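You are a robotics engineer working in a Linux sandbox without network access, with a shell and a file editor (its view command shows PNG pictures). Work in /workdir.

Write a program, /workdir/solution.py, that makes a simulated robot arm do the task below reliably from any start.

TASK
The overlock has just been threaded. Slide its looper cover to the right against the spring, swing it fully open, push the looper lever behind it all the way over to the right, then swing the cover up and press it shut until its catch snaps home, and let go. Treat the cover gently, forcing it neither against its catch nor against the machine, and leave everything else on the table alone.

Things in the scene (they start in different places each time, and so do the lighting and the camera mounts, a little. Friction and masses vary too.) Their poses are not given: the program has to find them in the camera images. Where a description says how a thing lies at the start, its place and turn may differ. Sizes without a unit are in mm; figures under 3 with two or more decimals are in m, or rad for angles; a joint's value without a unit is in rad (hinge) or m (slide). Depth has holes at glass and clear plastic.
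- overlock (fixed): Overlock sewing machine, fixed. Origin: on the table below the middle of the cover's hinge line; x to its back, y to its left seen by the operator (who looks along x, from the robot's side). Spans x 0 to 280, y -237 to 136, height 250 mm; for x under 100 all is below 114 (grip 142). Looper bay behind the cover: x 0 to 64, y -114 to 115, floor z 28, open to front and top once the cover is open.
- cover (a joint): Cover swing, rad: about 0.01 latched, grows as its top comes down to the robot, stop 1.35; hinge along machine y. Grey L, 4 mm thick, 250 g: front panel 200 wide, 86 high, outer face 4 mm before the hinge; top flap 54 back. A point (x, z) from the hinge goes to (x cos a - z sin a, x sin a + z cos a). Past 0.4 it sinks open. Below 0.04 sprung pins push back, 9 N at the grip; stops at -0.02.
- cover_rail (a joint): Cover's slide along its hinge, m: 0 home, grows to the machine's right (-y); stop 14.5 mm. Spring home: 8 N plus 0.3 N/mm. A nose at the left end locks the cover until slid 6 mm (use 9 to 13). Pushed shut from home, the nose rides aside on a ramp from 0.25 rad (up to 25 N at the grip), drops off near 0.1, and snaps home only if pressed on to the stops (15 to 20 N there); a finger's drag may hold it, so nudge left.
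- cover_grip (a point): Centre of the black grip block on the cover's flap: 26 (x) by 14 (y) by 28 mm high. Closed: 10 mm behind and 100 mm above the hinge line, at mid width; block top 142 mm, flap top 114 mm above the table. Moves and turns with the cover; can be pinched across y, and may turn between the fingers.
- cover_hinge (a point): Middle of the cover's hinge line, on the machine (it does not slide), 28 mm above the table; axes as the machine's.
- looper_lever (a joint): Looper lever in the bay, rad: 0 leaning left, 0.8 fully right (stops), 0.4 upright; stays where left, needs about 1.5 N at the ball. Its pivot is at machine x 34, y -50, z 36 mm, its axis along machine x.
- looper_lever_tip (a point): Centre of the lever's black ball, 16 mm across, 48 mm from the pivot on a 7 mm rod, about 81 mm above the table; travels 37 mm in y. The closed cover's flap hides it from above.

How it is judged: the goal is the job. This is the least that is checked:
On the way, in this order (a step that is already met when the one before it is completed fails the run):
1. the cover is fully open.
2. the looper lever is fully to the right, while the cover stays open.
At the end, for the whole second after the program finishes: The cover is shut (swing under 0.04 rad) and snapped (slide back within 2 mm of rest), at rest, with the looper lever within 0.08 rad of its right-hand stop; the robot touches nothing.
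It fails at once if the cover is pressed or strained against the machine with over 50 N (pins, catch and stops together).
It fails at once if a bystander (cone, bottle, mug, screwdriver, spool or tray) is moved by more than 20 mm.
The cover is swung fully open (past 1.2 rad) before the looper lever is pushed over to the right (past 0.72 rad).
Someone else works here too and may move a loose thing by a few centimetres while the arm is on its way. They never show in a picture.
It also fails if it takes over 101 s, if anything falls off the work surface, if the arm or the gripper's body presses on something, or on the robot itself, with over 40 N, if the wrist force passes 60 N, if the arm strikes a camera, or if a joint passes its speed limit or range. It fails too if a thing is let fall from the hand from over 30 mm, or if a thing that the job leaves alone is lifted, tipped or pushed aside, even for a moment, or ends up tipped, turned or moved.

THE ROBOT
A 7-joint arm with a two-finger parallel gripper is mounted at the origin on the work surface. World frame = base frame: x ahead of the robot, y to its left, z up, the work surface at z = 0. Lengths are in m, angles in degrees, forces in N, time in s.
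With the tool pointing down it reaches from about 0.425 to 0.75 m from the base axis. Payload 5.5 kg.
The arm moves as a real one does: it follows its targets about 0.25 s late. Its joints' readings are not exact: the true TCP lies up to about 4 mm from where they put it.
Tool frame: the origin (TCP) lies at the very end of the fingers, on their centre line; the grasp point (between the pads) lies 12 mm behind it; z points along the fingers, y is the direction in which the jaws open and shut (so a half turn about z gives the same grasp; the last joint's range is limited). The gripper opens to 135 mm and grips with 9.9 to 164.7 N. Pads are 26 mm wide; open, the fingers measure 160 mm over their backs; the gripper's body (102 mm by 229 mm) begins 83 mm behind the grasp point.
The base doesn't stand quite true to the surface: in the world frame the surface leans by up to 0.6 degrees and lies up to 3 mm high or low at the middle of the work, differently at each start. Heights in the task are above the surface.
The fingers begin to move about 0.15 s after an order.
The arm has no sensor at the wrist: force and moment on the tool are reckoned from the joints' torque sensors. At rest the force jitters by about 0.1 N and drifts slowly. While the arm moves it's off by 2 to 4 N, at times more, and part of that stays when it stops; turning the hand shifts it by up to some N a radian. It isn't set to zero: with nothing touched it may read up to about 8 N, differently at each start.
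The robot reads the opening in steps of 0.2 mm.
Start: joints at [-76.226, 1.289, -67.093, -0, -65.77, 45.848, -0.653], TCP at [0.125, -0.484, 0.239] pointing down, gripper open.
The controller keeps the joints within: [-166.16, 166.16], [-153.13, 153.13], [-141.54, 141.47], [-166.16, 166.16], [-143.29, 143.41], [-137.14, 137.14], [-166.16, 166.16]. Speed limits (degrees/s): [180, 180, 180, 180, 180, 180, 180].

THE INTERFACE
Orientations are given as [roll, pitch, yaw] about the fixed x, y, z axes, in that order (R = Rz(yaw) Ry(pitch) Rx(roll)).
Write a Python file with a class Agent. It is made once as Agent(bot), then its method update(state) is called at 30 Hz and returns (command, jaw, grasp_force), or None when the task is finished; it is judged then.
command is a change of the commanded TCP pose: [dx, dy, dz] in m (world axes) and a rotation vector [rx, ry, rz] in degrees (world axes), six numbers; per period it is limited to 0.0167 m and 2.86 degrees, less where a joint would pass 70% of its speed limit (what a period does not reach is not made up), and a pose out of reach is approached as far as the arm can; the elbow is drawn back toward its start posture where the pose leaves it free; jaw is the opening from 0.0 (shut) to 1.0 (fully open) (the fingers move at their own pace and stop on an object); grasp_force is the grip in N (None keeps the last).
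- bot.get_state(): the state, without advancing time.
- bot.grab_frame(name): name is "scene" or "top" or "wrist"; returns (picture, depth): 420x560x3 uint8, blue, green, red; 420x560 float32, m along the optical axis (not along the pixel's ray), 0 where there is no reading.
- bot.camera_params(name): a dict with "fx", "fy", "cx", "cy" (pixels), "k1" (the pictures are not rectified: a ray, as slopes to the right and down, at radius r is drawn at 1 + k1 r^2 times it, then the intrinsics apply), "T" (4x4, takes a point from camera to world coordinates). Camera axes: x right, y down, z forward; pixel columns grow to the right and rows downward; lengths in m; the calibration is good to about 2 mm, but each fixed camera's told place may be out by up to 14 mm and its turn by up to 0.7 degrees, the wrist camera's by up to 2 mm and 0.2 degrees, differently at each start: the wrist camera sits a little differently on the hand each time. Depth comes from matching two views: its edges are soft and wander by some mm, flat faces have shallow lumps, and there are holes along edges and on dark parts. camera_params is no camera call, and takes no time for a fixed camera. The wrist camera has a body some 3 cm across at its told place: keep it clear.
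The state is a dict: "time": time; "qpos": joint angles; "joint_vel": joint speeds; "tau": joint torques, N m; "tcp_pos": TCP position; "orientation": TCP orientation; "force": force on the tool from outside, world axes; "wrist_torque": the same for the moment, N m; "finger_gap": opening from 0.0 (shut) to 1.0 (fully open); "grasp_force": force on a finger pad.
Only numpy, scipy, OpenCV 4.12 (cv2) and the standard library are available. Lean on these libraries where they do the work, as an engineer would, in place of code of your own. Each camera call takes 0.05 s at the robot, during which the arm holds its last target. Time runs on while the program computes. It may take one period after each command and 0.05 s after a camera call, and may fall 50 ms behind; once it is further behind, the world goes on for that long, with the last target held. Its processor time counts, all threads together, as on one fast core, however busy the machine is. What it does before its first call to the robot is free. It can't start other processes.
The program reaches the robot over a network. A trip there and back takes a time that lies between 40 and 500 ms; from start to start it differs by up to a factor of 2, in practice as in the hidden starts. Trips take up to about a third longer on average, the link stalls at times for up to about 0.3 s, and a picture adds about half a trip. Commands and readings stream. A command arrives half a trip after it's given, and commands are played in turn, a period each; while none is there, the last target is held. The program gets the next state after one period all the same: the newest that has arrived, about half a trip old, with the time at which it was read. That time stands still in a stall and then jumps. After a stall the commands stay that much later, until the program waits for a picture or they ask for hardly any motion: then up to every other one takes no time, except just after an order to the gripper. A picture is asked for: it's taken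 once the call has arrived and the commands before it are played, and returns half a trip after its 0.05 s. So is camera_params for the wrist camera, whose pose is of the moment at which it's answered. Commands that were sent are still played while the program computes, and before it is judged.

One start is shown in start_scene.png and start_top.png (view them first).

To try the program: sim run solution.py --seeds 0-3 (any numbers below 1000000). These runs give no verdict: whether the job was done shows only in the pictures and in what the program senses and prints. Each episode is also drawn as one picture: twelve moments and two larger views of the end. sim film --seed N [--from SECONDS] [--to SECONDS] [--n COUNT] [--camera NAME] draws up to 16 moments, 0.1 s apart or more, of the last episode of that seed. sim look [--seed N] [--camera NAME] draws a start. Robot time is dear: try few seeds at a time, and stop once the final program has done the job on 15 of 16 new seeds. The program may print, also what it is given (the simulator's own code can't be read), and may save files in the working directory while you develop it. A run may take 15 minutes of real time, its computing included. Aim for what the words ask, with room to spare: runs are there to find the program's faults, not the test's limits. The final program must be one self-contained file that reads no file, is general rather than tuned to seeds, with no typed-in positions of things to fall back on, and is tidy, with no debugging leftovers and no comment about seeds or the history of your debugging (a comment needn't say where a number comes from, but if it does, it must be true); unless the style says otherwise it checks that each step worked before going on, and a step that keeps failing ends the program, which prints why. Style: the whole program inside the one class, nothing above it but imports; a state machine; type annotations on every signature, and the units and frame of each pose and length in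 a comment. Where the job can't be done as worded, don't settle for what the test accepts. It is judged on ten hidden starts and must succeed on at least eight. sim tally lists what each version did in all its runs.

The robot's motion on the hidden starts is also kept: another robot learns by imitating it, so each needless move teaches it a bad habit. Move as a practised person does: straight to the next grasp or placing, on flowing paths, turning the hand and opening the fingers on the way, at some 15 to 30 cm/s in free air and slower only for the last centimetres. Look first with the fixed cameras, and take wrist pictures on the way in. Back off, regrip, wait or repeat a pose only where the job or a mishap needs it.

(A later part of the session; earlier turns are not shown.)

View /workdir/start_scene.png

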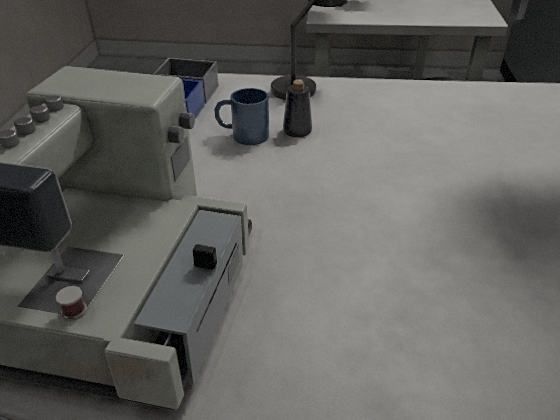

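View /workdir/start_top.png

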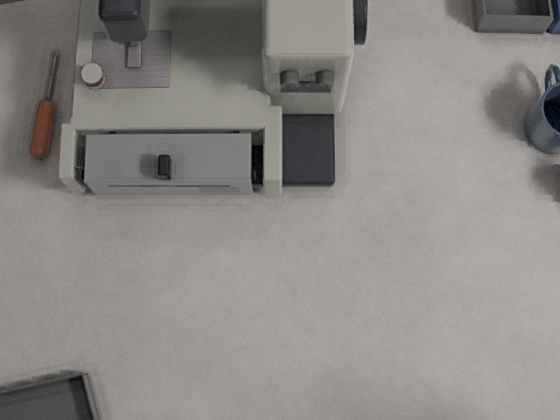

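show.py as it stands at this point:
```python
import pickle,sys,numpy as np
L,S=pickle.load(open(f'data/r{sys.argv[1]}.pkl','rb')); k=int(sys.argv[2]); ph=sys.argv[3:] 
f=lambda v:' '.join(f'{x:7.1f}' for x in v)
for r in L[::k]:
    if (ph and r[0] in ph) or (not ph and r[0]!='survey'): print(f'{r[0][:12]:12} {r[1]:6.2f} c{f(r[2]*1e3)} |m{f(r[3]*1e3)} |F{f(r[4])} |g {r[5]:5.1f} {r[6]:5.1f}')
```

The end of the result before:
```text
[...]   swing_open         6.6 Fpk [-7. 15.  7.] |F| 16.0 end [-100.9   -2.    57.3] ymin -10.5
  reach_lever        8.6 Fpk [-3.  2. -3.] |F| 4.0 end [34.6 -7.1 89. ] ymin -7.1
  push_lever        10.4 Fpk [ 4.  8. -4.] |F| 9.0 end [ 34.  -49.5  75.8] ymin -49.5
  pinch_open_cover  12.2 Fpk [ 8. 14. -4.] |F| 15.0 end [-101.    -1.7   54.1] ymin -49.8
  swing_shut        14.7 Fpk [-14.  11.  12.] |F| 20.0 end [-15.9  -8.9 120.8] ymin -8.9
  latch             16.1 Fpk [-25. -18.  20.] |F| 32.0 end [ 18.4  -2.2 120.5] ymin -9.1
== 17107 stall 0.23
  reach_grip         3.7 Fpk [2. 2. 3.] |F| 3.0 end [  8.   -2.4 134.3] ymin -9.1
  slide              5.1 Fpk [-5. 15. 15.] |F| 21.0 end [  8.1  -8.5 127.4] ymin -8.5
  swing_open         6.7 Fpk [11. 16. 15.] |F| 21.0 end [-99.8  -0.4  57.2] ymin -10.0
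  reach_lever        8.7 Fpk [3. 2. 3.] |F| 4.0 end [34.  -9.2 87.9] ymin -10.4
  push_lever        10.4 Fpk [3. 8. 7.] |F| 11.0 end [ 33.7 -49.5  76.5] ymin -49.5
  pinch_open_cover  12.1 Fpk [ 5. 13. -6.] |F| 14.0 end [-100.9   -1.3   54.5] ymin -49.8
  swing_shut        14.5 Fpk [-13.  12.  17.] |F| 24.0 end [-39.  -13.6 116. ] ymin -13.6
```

```bash
cd /workdir; for t in 01776 17107; do python3 show.py $t 3 swing_shut latch let_go; done; python3 show.py 01178 3 latch let_go;python3 show.py 17107 3 reach_grip slide swing_open
```

```text
swing_shut    14.68 c -100.8    -1.0    54.2 |m -101.0    -1.3    54.0 |F   -1.4     4.5     2.4 |g  13.9  19.0
swing_shut    14.78 c  -98.4    -1.0    60.6 |m -101.0    -1.2    53.8 |F   -2.9     3.2     3.8 |g  13.9  19.0
swing_shut    14.88 c  -93.3    -1.0    71.4 |m -101.1    -1.2    53.8 |F   -4.2     3.1     5.4 |g  13.9  19.0
swing_shut    14.98 c  -86.4    -1.0    82.2 |m -101.0    -1.2    53.8 |F   -4.6     3.1     5.5 |g  13.9  19.0
swing_shut    15.07 c  -78.4    -1.6    92.1 |m -101.0    -1.2    53.8 |F  -10.5     3.7     6.7 |g  13.9  19.0
swing_shut    15.18 c  -69.4    -4.4   100.8 |m  -99.2    -1.1    58.4 |F   -8.1     1.5    -2.8 |g  13.9  19.0
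swing_shut    15.27 c  -59.6    -8.1   108.2 |m  -96.0    -0.8    65.2 |F   -8.5    -1.4    -3.7 |g  13.9  19.0
swing_shut    15.38 c  -49.1   -11.8   114.5 |m  -89.6    -0.4    76.0 |F   -6.5    -6.0    -1.4 |g  13.9  19.0
swing_shut    15.48 c  -37.6   -14.2   119.6 |m  -82.4    -0.8    85.2 |F   -9.9     0.2     1.2 |g  13.9  19.0
swing_shut    15.57 c  -25.4   -14.5   123.4 |m  -74.9    -1.9    93.1 |F  -12.1     8.5     2.3 |g  13.9  19.0
swing_shut    15.68 c  -12.8   -14.5   125.7 |m  -65.5    -3.6   100.8 |F  -11.4     8.7     6.0 |g  13.9  19.0
swing_shut    15.77 c   -0.5   -14.5   126.5 |m  -55.8    -5.8   107.2 |F  -11.6    10.9     9.6 |g  13.9  19.0
swing_shut    15.88 c    7.3   -14.5   126.2 |m  -42.9    -7.7   113.4 |F  -10.9    10.6    11.6 |g  13.9  19.0
swing_shut    15.98 c   13.2   -14.5   125.6 |m  -28.9    -8.6   118.1 |F   -9.0    10.5    12.4 |g  13.9  19.0
swing_shut    16.08 c   16.1   -14.5   125.2 |m  -15.9    -8.9   120.8 |F   -6.1    10.4    10.5 |g  13.9  19.0
latch         16.18 c   16.1   -14.5   125.2 |m   -4.8    -9.0   121.9 |F   -3.8    10.9     8.8 |g  13.9  19.0
latch         16.28 c   16.1   -14.5   125.2 |m    3.5    -9.0   122.0 |F   -4.2     9.8     8.0 |g  13.9  28.0
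latch         16.38 c   16.1   -14.5   125.2 |m    9.1    -9.0   121.8 |F   -4.8     9.9     6.7 |g  13.9  28.0
latch         16.48 c   17.9   -14.5   125.2 |m   11.4    -9.0   121.6 |F   -8.0    11.2    13.2 |g  13.9  28.0
latch         16.58 c   18.5   -14.5   125.2 |m   11.8    -9.0   121.5 |F  -10.9    11.1    13.5 |g  13.9  28.0
latch         16.67 c   19.1   -14.5   125.2 |m   12.3    -9.0   121.5 |F  -10.6    10.0    11.9 |g  13.9  28.0
latch         16.78 c   20.3   -14.5   125.2 |m   13.3    -9.0   121.3 |F  -11.6     7.9    11.6 |g  13.9  28.0
latch         16.79 c   20.4   -14.5   125.2 |m   13.4    -9.0   121.3 |F  -11.4     7.9    11.3 |g  13.9  28.0
latch         16.98 c   21.9   -14.5   125.2 |m   14.6    -9.0   121.2 |F  -11.7     6.5    11.0 |g  13.9  28.0
latch         17.08 c   22.5   -14.5   125.2 |m   15.1    -9.0   121.1 |F  -12.3     7.5    10.7 |g  13.9  28.0
latch         17.18 c   23.1   -14.5   125.2 |m   15.5    -9.0   121.1 |F  -13.0    10.1    10.1 |g  13.9  28.0
latch         17.27 c   23.7   -14.5   125.2 |m   16.0    -9.0   121.0 |F  -12.9    10.2     9.9 |g  13.9  28.0
latch         17.38 c   24.6   -14.5   125.2 |m   16.7    -9.0   120.9 |F  -13.7    10.4    10.2 |g  13.9  28.0
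latch         17.48 c   25.3   -14.5   125.2 |m   17.3    -9.0   120.8 |F  -13.5    10.2     8.7 |g  13.9  28.0
latch         17.57 c   26.0   -14.5   125.2 |m   17.8    -9.0   120.7 |F  -13.9    10.1     9.2 |g  13.9  28.0
latch         17.68 c   26.6   -14.5   125.2 |m   18.3    -9.0   120.7 |F  -15.1    10.2    10.3 |g  13.9  28.0
latch         17.77 c   26.9   -14.5   125.2 |m   18.4    -9.0   120.6 |F  -16.9    10.3    11.7 |g  13.9  28.0
latch         17.88 c   27.1   -14.5   125.2 |m   18.5    -9.1   120.6 |F  -18.9    10.4    12.9 |g  13.9  28.0
latch         17.98 c   27.4   -14.5   125.2 |m   18.6    -9.1   120.6 |F  -20.3    10.4    14.1 |g  13.9  28.0
latch         18.07 c   26.8   -11.6   125.2 |m   18.7    -9.1   120.6 |F  -21.4    10.4    15.4 |g  13.9  28.0
latch         18.18 c   25.7    -5.8   125.2 |m   18.7    -9.1   120.5 |F  -22.3    10.8    16.4 |g  13.9  28.0
latch         18.27 c   24.6    -0.3   125.2 |m   18.8    -9.1   120.5 |F  -22.8    10.9    17.2 |g  13.9  28.0
latch         18.38 c   24.4     1.0   125.2 |m   18.8    -9.1   120.5 |F  -23.1    11.0    16.9 |g  13.9  28.0
latch         18.48 c   24.4     1.0   125.2 |m   18.8    -8.8   120.5 |F  -23.1    -3.0    15.7 |g  13.9  28.0
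latch         18.57 c   24.4     1.0   125.2 |m   18.7    -7.2   120.5 |F  -20.8   -18.0    16.5 |g  13.9  28.0
latch         18.68 c   24.4     1.0   125.2 |m   18.5    -3.8   120.5 |F  -22.4    -9.9    19.5 |g  13.9  28.0
let_go        18.78 c   24.2     2.2   125.1 |m   18.4    -1.7   120.5 |F  -21.1    -6.8    19.5 |g  13.9  28.0
let_go        18.88 c   21.4     0.3   122.9 |m   18.4    -1.1   120.5 |F  -19.8   -14.3    19.8 |g  13.9  28.0
let_go        18.97 c   18.6    -1.6   120.7 |m   18.4    -1.0   120.5 |F  -19.8   -15.3    19.9 |g  13.9  28.0
let_go        18.97 c   18.4    -1.7   120.5 |m   18.4    -1.0   120.5 |F  -19.8   -15.3    19.9 |g  13.9  28.0
let_go        19.18 c   18.4    -1.7   120.5 |m   18.4    -0.8   120.5 |F  -18.3   -17.7    27.1 |g  13.9  28.0
let_go        19.27 c   18.4    -1.7   120.5 |m   18.3    -0.7   120.5 |F  -13.8   -13.6    27.3 |g  13.9  28.1
let_go        19.38 c   18.4    -1.7   120.5 |m   18.3    -0.7   120.4 |F  -12.8   -13.3    34.2 |g  13.9  28.1
let_go        19.48 c   18.3    -0.7   120.4 |m   18.3    -0.7   120.3 |F  -12.3   -12.1    38.8 |g  13.9  28.1
swing_shut    14.47 c -101.1    -1.0    53.4 |m -101.0    -1.0    54.3 |F   -0.0     6.4     2.9 |g  13.9  19.0
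swing_shut    14.57 c  -99.5    -1.0    57.9 |m -101.0    -0.8    54.1 |F   -2.8     3.5     6.6 |g  13.9  19.0
swing_shut    14.66 c  -95.2    -1.0    67.6 |m -101.1    -0.8    54.1 |F   -2.9     3.6     6.8 |g  13.9  19.0
swing_shut    14.77 c  -88.8    -1.0    78.7 |m -101.1    -0.8    54.1 |F   -3.0     3.6     6.7 |g  13.9  19.0
swing_shut    14.87 c  -81.2    -1.2    88.9 |m -100.9    -0.8    54.5 |F   -7.9     4.8     2.2 |g  13.9  19.0
swing_shut    14.93 c  -72.5    -3.3    98.0 |m  -99.9    -1.2    57.2 |F   -4.1     8.0    -4.4 |g  13.9  19.0
swing_shut    14.93 c  -63.0    -6.8   105.9 |m  -99.9    -1.2    57.2 |F   -4.1     8.0    -4.4 |g  13.9  19.0
swing_shut    15.17 c  -52.7   -10.6   112.5 |m  -90.4    -2.0    75.4 |F   -4.2     8.7    -1.6 |g  13.9  19.0
swing_shut    15.27 c  -41.5   -13.6   118.0 |m  -87.3    -2.1    79.9 |F   -3.2     8.9    -3.0 |g  13.9  19.0
swing_shut    15.37 c  -29.5   -14.5   122.3 |m  -84.5    -2.3    83.8 |F   -2.4     8.2    -3.9 |g  13.9  19.0
swing_shut    15.47 c  -17.0   -14.5   125.1 |m  -79.7    -3.5    89.5 |F   -5.0     9.4    -3.1 |g  13.9  19.0
swing_shut    15.57 c   -4.3   -14.5   126.4 |m  -73.0    -5.7    96.1 |F   -8.3     9.0     1.3 |g  13.9  19.0
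swing_shut    15.67 c    5.3   -14.5   126.3 |m  -64.7    -8.5   102.8 |F   -9.5    10.4     6.8 |g  13.9  19.0
swing_shut    15.77 c   11.3   -14.5   125.9 |m  -54.8   -11.2   109.1 |F  -12.0    11.0    11.3 |g  13.9  19.0
swing_shut    15.87 c   15.6   -14.5   125.3 |m  -43.2   -13.1   114.4 |F  -12.5    11.6    14.9 |g  13.9  19.0
latch         15.97 c   16.1   -14.5   125.2 |m  -30.2   -14.4   118.6 |F   -8.8    11.4    16.9 |g  13.9  19.0
latch         16.07 c   16.1   -14.5   125.2 |m  -17.2   -15.3   121.2 |F   -6.6    11.8    14.7 |g  14.0  19.0
latch         16.17 c   16.1   -14.5   125.2 |m   -6.2   -15.7   122.3 |F   -4.1    12.7    14.3 |g  14.0  19.0
latch         16.26 c   16.1   -14.5   125.2 |m    1.6   -15.8   122.5 |F   -4.7    13.0    14.6 |g  13.9  28.0
latch         16.37 c   16.1   -14.5   125.2 |m    7.7   -15.9   122.3 |F   -3.9    11.5    12.5 |g  13.9  28.0
latch         16.47 c   17.6   -14.5   125.2 |m   10.8   -15.8   122.1 |F   -3.9    12.5    12.0 |g  13.9  28.0
latch         16.57 c   18.3   -14.5   125.2 |m   11.3   -15.6   122.0 |F   -8.5     9.8    15.0 |g  13.9  28.0
latch         16.67 c   18.5   -14.5   125.2 |m   11.4   -15.6   122.0 |F  -10.5     9.4    16.0 |g  13.9  28.0
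latch         16.77 c   18.8   -14.5   125.2 |m   11.5   -15.6   121.9 |F  -11.4     9.3    16.3 |g  13.9  28.0
latch         16.87 c   19.2   -14.5   125.2 |m   11.8   -15.6   121.9 |F  -11.2     9.6    15.6 |g  13.9  28.0
latch         16.97 c   20.1   -14.5   125.2 |m   12.5   -15.6   121.8 |F  -10.7    10.2    16.3 |g  13.9  28.0
latch         17.07 c   21.1   -14.5   125.2 |m   13.4   -15.6   121.7 |F   -9.4    10.3    15.7 |g  13.9  28.0
latch         17.17 c   21.3   -14.5   125.2 |m   13.5   -15.6   121.7 |F  -10.0     8.9    16.0 |g  13.9  28.0
latch         17.27 c   21.7   -14.5   125.2 |m   13.8   -15.5   121.7 |F   -9.7     9.0    15.6 |g  13.9  28.0
latch         17.37 c   22.3   -14.5   125.2 |m   14.2   -15.5   121.6 |F  -10.6     9.5    16.0 |g  13.9  28.0
latch         17.47 c   23.2   -14.5   125.2 |m   15.0   -15.6   121.6 |F  -11.2    10.1    14.5 |g  13.9  28.0
latch         17.57 c   23.7   -14.5   125.2 |m   15.3   -15.5   121.5 |F  -11.4     8.9    14.8 |g  13.9  28.0
latch         17.67 c   24.4   -14.5   125.2 |m   15.8   -15.4   121.5 |F  -11.2     8.3    14.3 |g  13.9  28.0
latch         17.77 c   24.9   -14.5   125.2 |m   16.2   -15.4   121.4 |F  -11.3     8.3    13.9 |g  13.9  28.0
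latch         17.87 c   25.6   -14.5   125.2 |m   16.7   -15.4   121.4 |F  -11.6     8.9    13.5 |g  13.9  28.0
latch         17.96 c   26.2   -14.5   125.2 |m   17.2   -15.4   121.3 |F  -12.0     8.4    14.0 |g  13.9  28.0
latch         18.05 c   26.8   -14.5   125.2 |m   17.6   -15.4   121.2 |F  -13.1     7.2    13.0 |g  13.9  28.0
latch         18.17 c   27.5   -14.5   125.2 |m   18.2   -15.3   121.1 |F  -12.6     6.5    13.1 |g  13.9  28.0
latch         18.27 c   27.8   -14.5   125.2 |m   18.3   -15.3   121.1 |F  -14.6     4.5    14.9 |g  13.9  28.0
latch         18.38 c   28.1   -14.5   125.2 |m   18.4   -15.3   121.1 |F  -16.2     3.1    16.0 |g  13.9  28.0
latch         18.47 c   28.3   -14.5   125.2 |m   18.5   -15.3   121.1 |F  -17.9     2.1    16.1 |g  13.9  28.0
latch         18.57 c   28.6   -14.5   125.2 |m   18.6   -15.3   121.0 |F  -19.8     1.2    17.4 |g  13.9  28.0
latch         18.67 c   28.8   -14.5   125.2 |m   18.7   -15.2   121.0 |F  -21.1     1.6    17.6 |g  13.9  28.0
latch         18.77 c   29.0   -14.5   125.2 |m   18.8   -15.2   121.0 |F  -22.3     1.1    18.6 |g  13.9  28.0
latch         18.87 c   29.2   -14.5   125.2 |m   18.8   -15.2   121.0 |F  -23.1     0.8    19.2 |g  13.9  28.0
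latch         18.97 c   29.4   -14.5   125.2 |m   18.9   -15.2   121.0 |F  -24.0     0.4    19.7 |g  13.9  28.0
latch         19.07 c   29.6   -14.5   125.2 |m   18.9   -15.2   121.0 |F  -24.8    -0.1    19.9 |g  13.9  28.0
latch         19.17 c   29.4   -13.2   125.2 |m   19.0   -15.2   121.0 |F  -25.8    -0.5    20.4 |g  13.9  28.0
latch         19.27 c   28.4    -7.7   125.2 |m   19.0   -15.2   120.9 |F  -26.9    -0.8    21.4 |g  13.9  28.0
latch         19.37 c   27.2    -1.9   125.2 |m   19.1   -15.2   120.9 |F  -27.7    -1.8    21.7 |g  13.9  28.0
latch         19.46 c   26.7     1.0   125.2 |m   19.2   -14.9   120.9 |F  -28.9    -6.2    19.4 |g  13.9  28.0
latch         19.57 c   26.7     1.0   125.2 |m   19.7   -12.8   120.9 |F  -32.9   -10.2    15.9 |g  13.9  28.0
latch         19.67 c   26.2     0.0   124.9 |m   20.3    -9.6   120.8 |F  -33.8   -12.3    20.4 |g  13.9  28.0
latch         19.76 c   23.8    -4.2   123.3 |m   20.2    -7.5   120.8 |F  -26.1   -24.9    11.5 |g  13.9  28.0
latch         19.87 c   21.3    -8.9   121.6 |m   20.1    -7.4   120.9 |F  -23.1   -29.3     9.8 |g  13.9  28.0
latch         19.97 c   20.2   -11.0   120.8 |m   23.8    -6.5   120.6 |F    0.9     0.9     0.1 |g  23.4   0.0
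latch         16.03 c   16.1   -14.5   125.2 |m   -9.6    -9.6   123.4 |F   -4.9     9.7     2.5 |g  13.9  19.0
latch         16.12 c   16.1   -14.5   125.2 |m   -1.0    -9.7   124.0 |F   -2.5    10.4     1.7 |g  13.9  19.0
latch         16.23 c   16.1   -14.5   125.2 |m    6.1    -9.7   123.9 |F   -3.6    10.6     2.9 |g  13.9  28.0
latch         16.33 c   17.1   -14.5   125.2 |m   11.1    -9.8   123.7 |F   -3.1    10.3     1.8 |g  13.9  28.0
latch         16.43 c   18.4   -14.5   125.2 |m   11.8    -9.9   123.5 |F   -9.7    12.2     6.8 |g  13.9  28.0
latch         16.52 c   19.2   -14.5   125.2 |m   12.4    -9.9   123.5 |F  -10.7    12.5     7.0 |g  13.9  28.0
latch         16.62 c   19.9   -14.5   125.2 |m   13.0    -9.9   123.4 |F  -11.6    12.7     7.0 |g  13.9  28.0
latch         16.73 c   21.0   -14.5   125.2 |m   13.9    -9.9   123.3 |F  -12.2    12.3     7.1 |g  13.9  28.0
latch         16.82 c   21.9   -14.5   125.2 |m   14.7    -9.9   123.2 |F  -12.4    12.1     6.1 |g  13.9  28.0
latch         16.93 c   22.8   -14.5   125.2 |m   15.4    -9.9   123.2 |F  -12.7    12.7     5.5 |g  13.9  28.0
latch         17.03 c   23.5   -14.5   125.2 |m   15.9    -9.9   123.1 |F  -12.6    10.2     6.6 |g  13.9  28.0
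latch         17.12 c   24.3   -14.5   125.2 |m   16.6    -9.9   123.0 |F  -13.4    11.2     6.1 |g  13.9  28.0
latch         17.23 c   25.1   -14.5   125.2 |m   17.3    -9.9   122.9 |F  -13.7    12.2     5.8 |g  13.9  28.0
latch         17.33 c   26.0   -14.5   125.2 |m   18.0    -9.9   122.8 |F  -13.6    11.3     5.0 |g  13.9  28.0
latch         17.43 c   26.5   -14.5   125.2 |m   18.3    -9.9   122.8 |F  -15.1    11.4     6.4 |g  13.9  28.0
latch         17.52 c   26.8   -14.5   125.2 |m   18.5   -10.0   122.7 |F  -17.0    11.2     7.6 |g  13.9  28.0
latch         17.62 c   26.9   -14.2   125.2 |m   18.6   -10.0   122.7 |F  -19.2    11.8     8.9 |g  13.9  28.0
latch         17.73 c   26.0    -9.7   125.2 |m   18.7   -10.0   122.7 |F  -21.0    12.0     9.9 |g  13.9  28.0
latch         17.81 c   24.9    -3.8   125.2 |m   18.8   -10.0   122.7 |F  -22.2    12.3    10.9 |g  13.9  28.0
latch         17.93 c   24.0     0.7   125.2 |m   18.9   -10.0   122.7 |F  -23.2    11.9    11.7 |g  13.9  28.0
latch         18.03 c   24.0     1.0   125.2 |m   18.9   -10.0   122.6 |F  -24.2    10.9    12.2 |g  13.9  28.0
latch         18.12 c   24.0     1.0   125.2 |m   18.8    -9.7   122.6 |F  -20.9    -1.8    14.0 |g  13.9  28.0
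latch         18.23 c   24.0     1.0   125.2 |m   18.7    -7.1   122.6 |F  -19.2   -10.8    13.8 |g  13.9  28.0
latch         18.32 c   24.0     1.0   125.2 |m   18.5    -4.2   122.7 |F  -19.3    -3.8    12.7 |g  13.9  28.0
latch         18.41 c   24.0     2.0   125.2 |m   18.5    -2.6   122.7 |F  -18.7    -2.7    12.2 |g  13.9  28.0
latch         18.52 c   24.0     3.3   125.2 |m   18.5    -1.5   122.7 |F  -18.7    -2.6    11.7 |g  13.9  28.0
latch         18.62 c   24.0     3.9   125.2 |m   18.5    -1.1   122.7 |F  -18.2    -2.9    11.2 |g  13.9  28.0
let_go        18.73 c   23.1     3.3   124.8 |m   18.5    -0.7   122.7 |F  -16.4    -8.5    11.9 |g  13.9  28.0
let_go        18.82 c   19.4     0.0   123.1 |m   18.4    -0.4   122.7 |F  -14.5   -11.6    11.8 |g  13.9  28.0
let_go        18.93 c   18.5    -0.8   122.7 |m   18.4    -0.1   122.7 |F  -14.7   -15.8    13.0 |g  13.9  28.0
let_go        19.02 c   18.5    -0.8   122.7 |m   18.4    -0.1   122.7 |F  -14.5   -16.1    12.7 |g  13.9  28.0
let_go        19.13 c   18.5    -0.8   122.7 |m   18.3    -0.1   122.6 |F   -7.7    -9.4    22.7 |g  13.9  28.0
let_go        19.23 c   18.5    -0.8   122.7 |m   18.4     0.0   122.4 |F    0.3    -1.2     2.3 |g  14.6   0.4
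let_go        19.32 c   18.5    -0.8   125.7 |m   19.4     0.4   120.1 |F    0.9    -0.6    -1.4 |g  27.0   0.0
let_go        19.43 c   18.1    -0.7   134.6 |m   19.2     0.3   120.5 |F    0.5    -0.7    -0.9 |g  31.5   0.0
let_go        19.53 c   16.9    -0.6   149.4 |m   19.5     0.4   121.8 |F    0.2    -1.1    -1.6 |g  32.0   0.0
let_go        19.63 c   14.5    -0.4   168.6 |m   19.7     0.5   123.4 |F    0.1     0.0    -0.7 |g  41.5   0.0
let_go        19.73 c   12.1    -0.2   183.3 |m   19.3     0.3   125.9 |F   -0.3    -0.6    -2.8 |g  60.3   0.0
let_go        19.83 c   10.5    -0.1   192.1 |m   18.0    -0.1   136.4 |F    0.3    -0.5    -2.0 |g  73.0   0.0
let_go        19.93 c   10.0    -0.0   195.0 |m   16.8    -0.2   150.7 |F   -0.5    -0.0    -1.6 |g  74.7   0.0
let_go        20.03 c   10.0    -0.0   195.0 |m   15.3    -0.6   167.8 |F   -0.0    -0.7    -0.1 |g  75.0   0.0
let_go        20.12 c   10.0    -0.0   195.0 |m   13.6    -0.5   179.4 |F    0.2     0.7     0.3 |g  75.0   0.0
let_go        20.23 c   10.0    -0.0   195.0 |m   11.9    -0.3   188.0 |F   -0.7    -0.4    -1.3 |g  75.0   0.0
let_go        20.33 c   10.0    -0.0   195.0 |m   11.0    -0.2   191.9 |F    0.0     0.5    -1.9 |g  75.0   0.0
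let_go        20.43 c   10.0    -0.0   195.0 |m   10.5    -0.2   193.6 |F    0.6     0.3    -1.8 |g  75.0   0.0
reach_grip     4.07 c   12.8    -7.0   196.5 |m   13.2    -8.3   200.1 |F    1.0     0.8     0.8 |g  75.0   0.0
reach_grip     4.17 c   11.5    -5.2   188.3 |m   13.1    -8.2   199.9 |F    1.1     0.7     1.2 |g  75.0   0.0
reach_grip     4.27 c    9.5    -2.5   174.5 |m   12.8    -8.0   199.2 |F    1.1     0.5     1.3 |g  73.6   0.0
reach_grip     4.37 c    8.4    -1.0   157.5 |m   12.7    -7.6   195.6 |F    0.8    -0.3     2.8 |g  57.9   0.0
reach_grip     4.47 c    8.4    -1.0   145.5 |m   11.4    -6.2   187.2 |F    1.5     0.0     1.4 |g  38.3   0.0
reach_grip     4.57 c    8.4    -1.0   138.7 |m    9.9    -4.4   176.9 |F    1.4     0.5     1.3 |g  25.9   0.0
reach_grip     4.67 c    8.4    -1.0   132.9 |m    8.7    -3.1   164.4 |F    1.4     0.2     0.4 |g  24.3   0.0
reach_grip     4.76 c    8.4    -1.0   127.4 |m    8.1    -2.5   153.9 |F    0.3     0.9     0.2 |g  24.0   0.0
reach_grip     4.87 c    8.4    -1.0   126.1 |m    7.9    -2.4   144.7 |F    1.7     0.5     0.7 |g  24.0   0.0
reach_grip     4.97 c    8.4    -1.0   126.1 |m    8.0    -2.4   138.0 |F    0.8     0.9    -0.3 |g  24.0   0.0
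slide          5.07 c    8.4    -1.3   126.1 |m    8.0    -2.4   132.7 |F    2.6    -0.8     1.2 |g  24.0   0.0
slide          5.17 c    8.4    -5.6   126.1 |m    8.3    -1.6   129.6 |F    1.7     0.9    -0.4 |g  24.0   0.0
slide          5.27 c    8.4   -10.8   126.1 |m    8.4    -1.3   128.1 |F    1.3     1.4    -0.0 |g  24.0   0.0
slide          5.36 c    8.4   -12.0   126.1 |m    8.6    -1.4   127.6 |F    1.4     0.7     0.4 |g  24.0   0.0
slide          5.47 c    8.4   -12.0   126.1 |m    9.0    -2.8   127.7 |F    1.7     0.8     1.2 |g  24.0   0.0
slide          5.57 c    8.4   -12.0   126.1 |m    8.8    -6.1   127.8 |F    2.5     3.8     0.4 |g  24.0   2.2
slide          5.67 c    8.4   -12.0   126.1 |m    8.7    -6.7   127.8 |F    2.8    10.7     1.4 |g  24.1   5.0
slide          5.76 c    8.4   -12.0   126.1 |m    8.8    -7.1   127.7 |F    2.1    13.1    13.9 |g  24.1   6.4
slide          5.87 c    8.4   -12.0   126.1 |m    8.4    -7.5   127.4 |F   -4.7    13.3    12.8 |g  14.6   6.6
slide          5.97 c    8.4   -12.0   126.1 |m    8.3    -7.8   127.4 |F   -4.6    13.7    12.8 |g  14.0  12.0
slide          6.06 c    8.4   -12.1   126.1 |m    8.3    -7.8   127.4 |F   -4.4    14.3    13.0 |g  14.0  12.0
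slide          6.17 c    8.4   -12.3   126.1 |m    8.3    -7.9   127.4 |F   -4.4    14.2    13.2 |g  14.0  12.0
slide          6.27 c    8.4   -12.5   126.1 |m    8.3    -7.9   127.4 |F   -4.2    14.4    13.2 |g  14.0  12.0
slide          6.37 c    8.4   -12.7   126.1 |m    8.3    -8.0   127.4 |F   -4.2    14.3    13.4 |g  14.0  12.0
slide          6.47 c    8.4   -13.0   126.1 |m    8.2    -8.1   127.4 |F   -3.9    14.5    13.7 |g  14.0  12.0
slide          6.57 c    8.4   -13.3   126.1 |m    8.2    -8.3   127.4 |F   -4.0    14.8    14.1 |g  14.0  12.0
slide          6.67 c    8.4   -13.7   126.1 |m    8.1    -8.5   127.4 |F   -3.6    14.8    14.7 |g  14.0  12.0
swing_open     6.77 c    5.5   -12.0   126.4 |m    8.1    -8.7   127.4 |F   -3.5    14.7    14.6 |g  14.0  12.0
swing_open     6.87 c   -3.4   -12.0   126.8 |m    8.0    -8.9   127.4 |F   -4.2    14.6    14.1 |g  14.0  12.0
swing_open     6.96 c  -16.1   -12.0   126.4 |m    8.0    -8.9   127.4 |F   -4.1    14.6    14.2 |g  14.0  12.0
swing_open     7.06 c  -28.9   -12.0   124.6 |m    7.7    -9.1   127.4 |F   -2.2    13.9    13.2 |g  14.0  12.0
swing_open     7.17 c  -41.2   -11.5   120.9 |m    3.7    -9.8   127.5 |F    5.1    10.9     5.4 |g  14.0  12.0
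swing_open     7.27 c  -52.6    -9.2   115.4 |m   -5.2   -10.0   127.2 |F    3.3    11.0     4.8 |g  14.0  12.0
swing_open     7.32 c  -63.2    -6.2   108.7 |m  -10.9   -10.0   126.7 |F    3.8    11.3     4.0 |g  14.0  12.0
swing_open     7.47 c  -73.0    -3.2   100.9 |m  -28.4    -9.5   123.1 |F    3.3     9.7     3.4 |g  14.0  12.0
swing_open     7.57 c  -81.9    -1.3    91.8 |m  -38.7    -8.4   119.6 |F    3.5     8.7     3.8 |g  14.0  12.0
swing_open     7.67 c  -89.8    -1.0    81.7 |m  -48.1    -6.7   115.3 |F    2.8    10.1     6.8 |g  14.0  12.0
swing_open     7.77 c  -96.3    -1.0    71.0 |m  -57.9    -4.4   109.5 |F    0.1     8.7     5.6 |g  14.0  12.0
swing_open     7.87 c  -99.7    -1.0    63.9 |m  -67.6    -2.2   102.1 |F   -0.2     8.5     7.5 |g  14.0  12.0
swing_open     7.97 c -102.0    -1.0    58.4 |m  -76.6    -0.8    93.5 |F   -2.7     3.4     7.3 |g  13.9  12.0
swing_open     8.07 c -103.0    -1.0    55.6 |m  -84.3    -0.5    84.0 |F   -4.6    -0.0     7.0 |g  13.9  12.0
swing_open     8.17 c -103.0    -1.0    55.6 |m  -90.1    -0.3    75.1 |F   -3.5    -1.9     4.9 |g  13.9  12.0
swing_open     8.27 c -103.0    -1.0    55.6 |m  -94.3    -0.3    67.6 |F   -0.3    -1.3     4.0 |g  13.9  12.0
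swing_open     8.37 c -103.0    -1.0    55.6 |m  -97.0    -0.4    62.1 |F    2.7     0.1     1.3 |g  13.9  12.0
swing_open     8.47 c -103.0    -1.0    55.6 |m  -98.4    -0.5    59.2 |F    6.8     1.2    -1.3 |g  13.9  12.0
swing_open     8.57 c -103.0    -1.0    55.6 |m  -99.1    -0.5    57.8 |F   10.3     1.9    -2.9 |g  13.9  12.0
```

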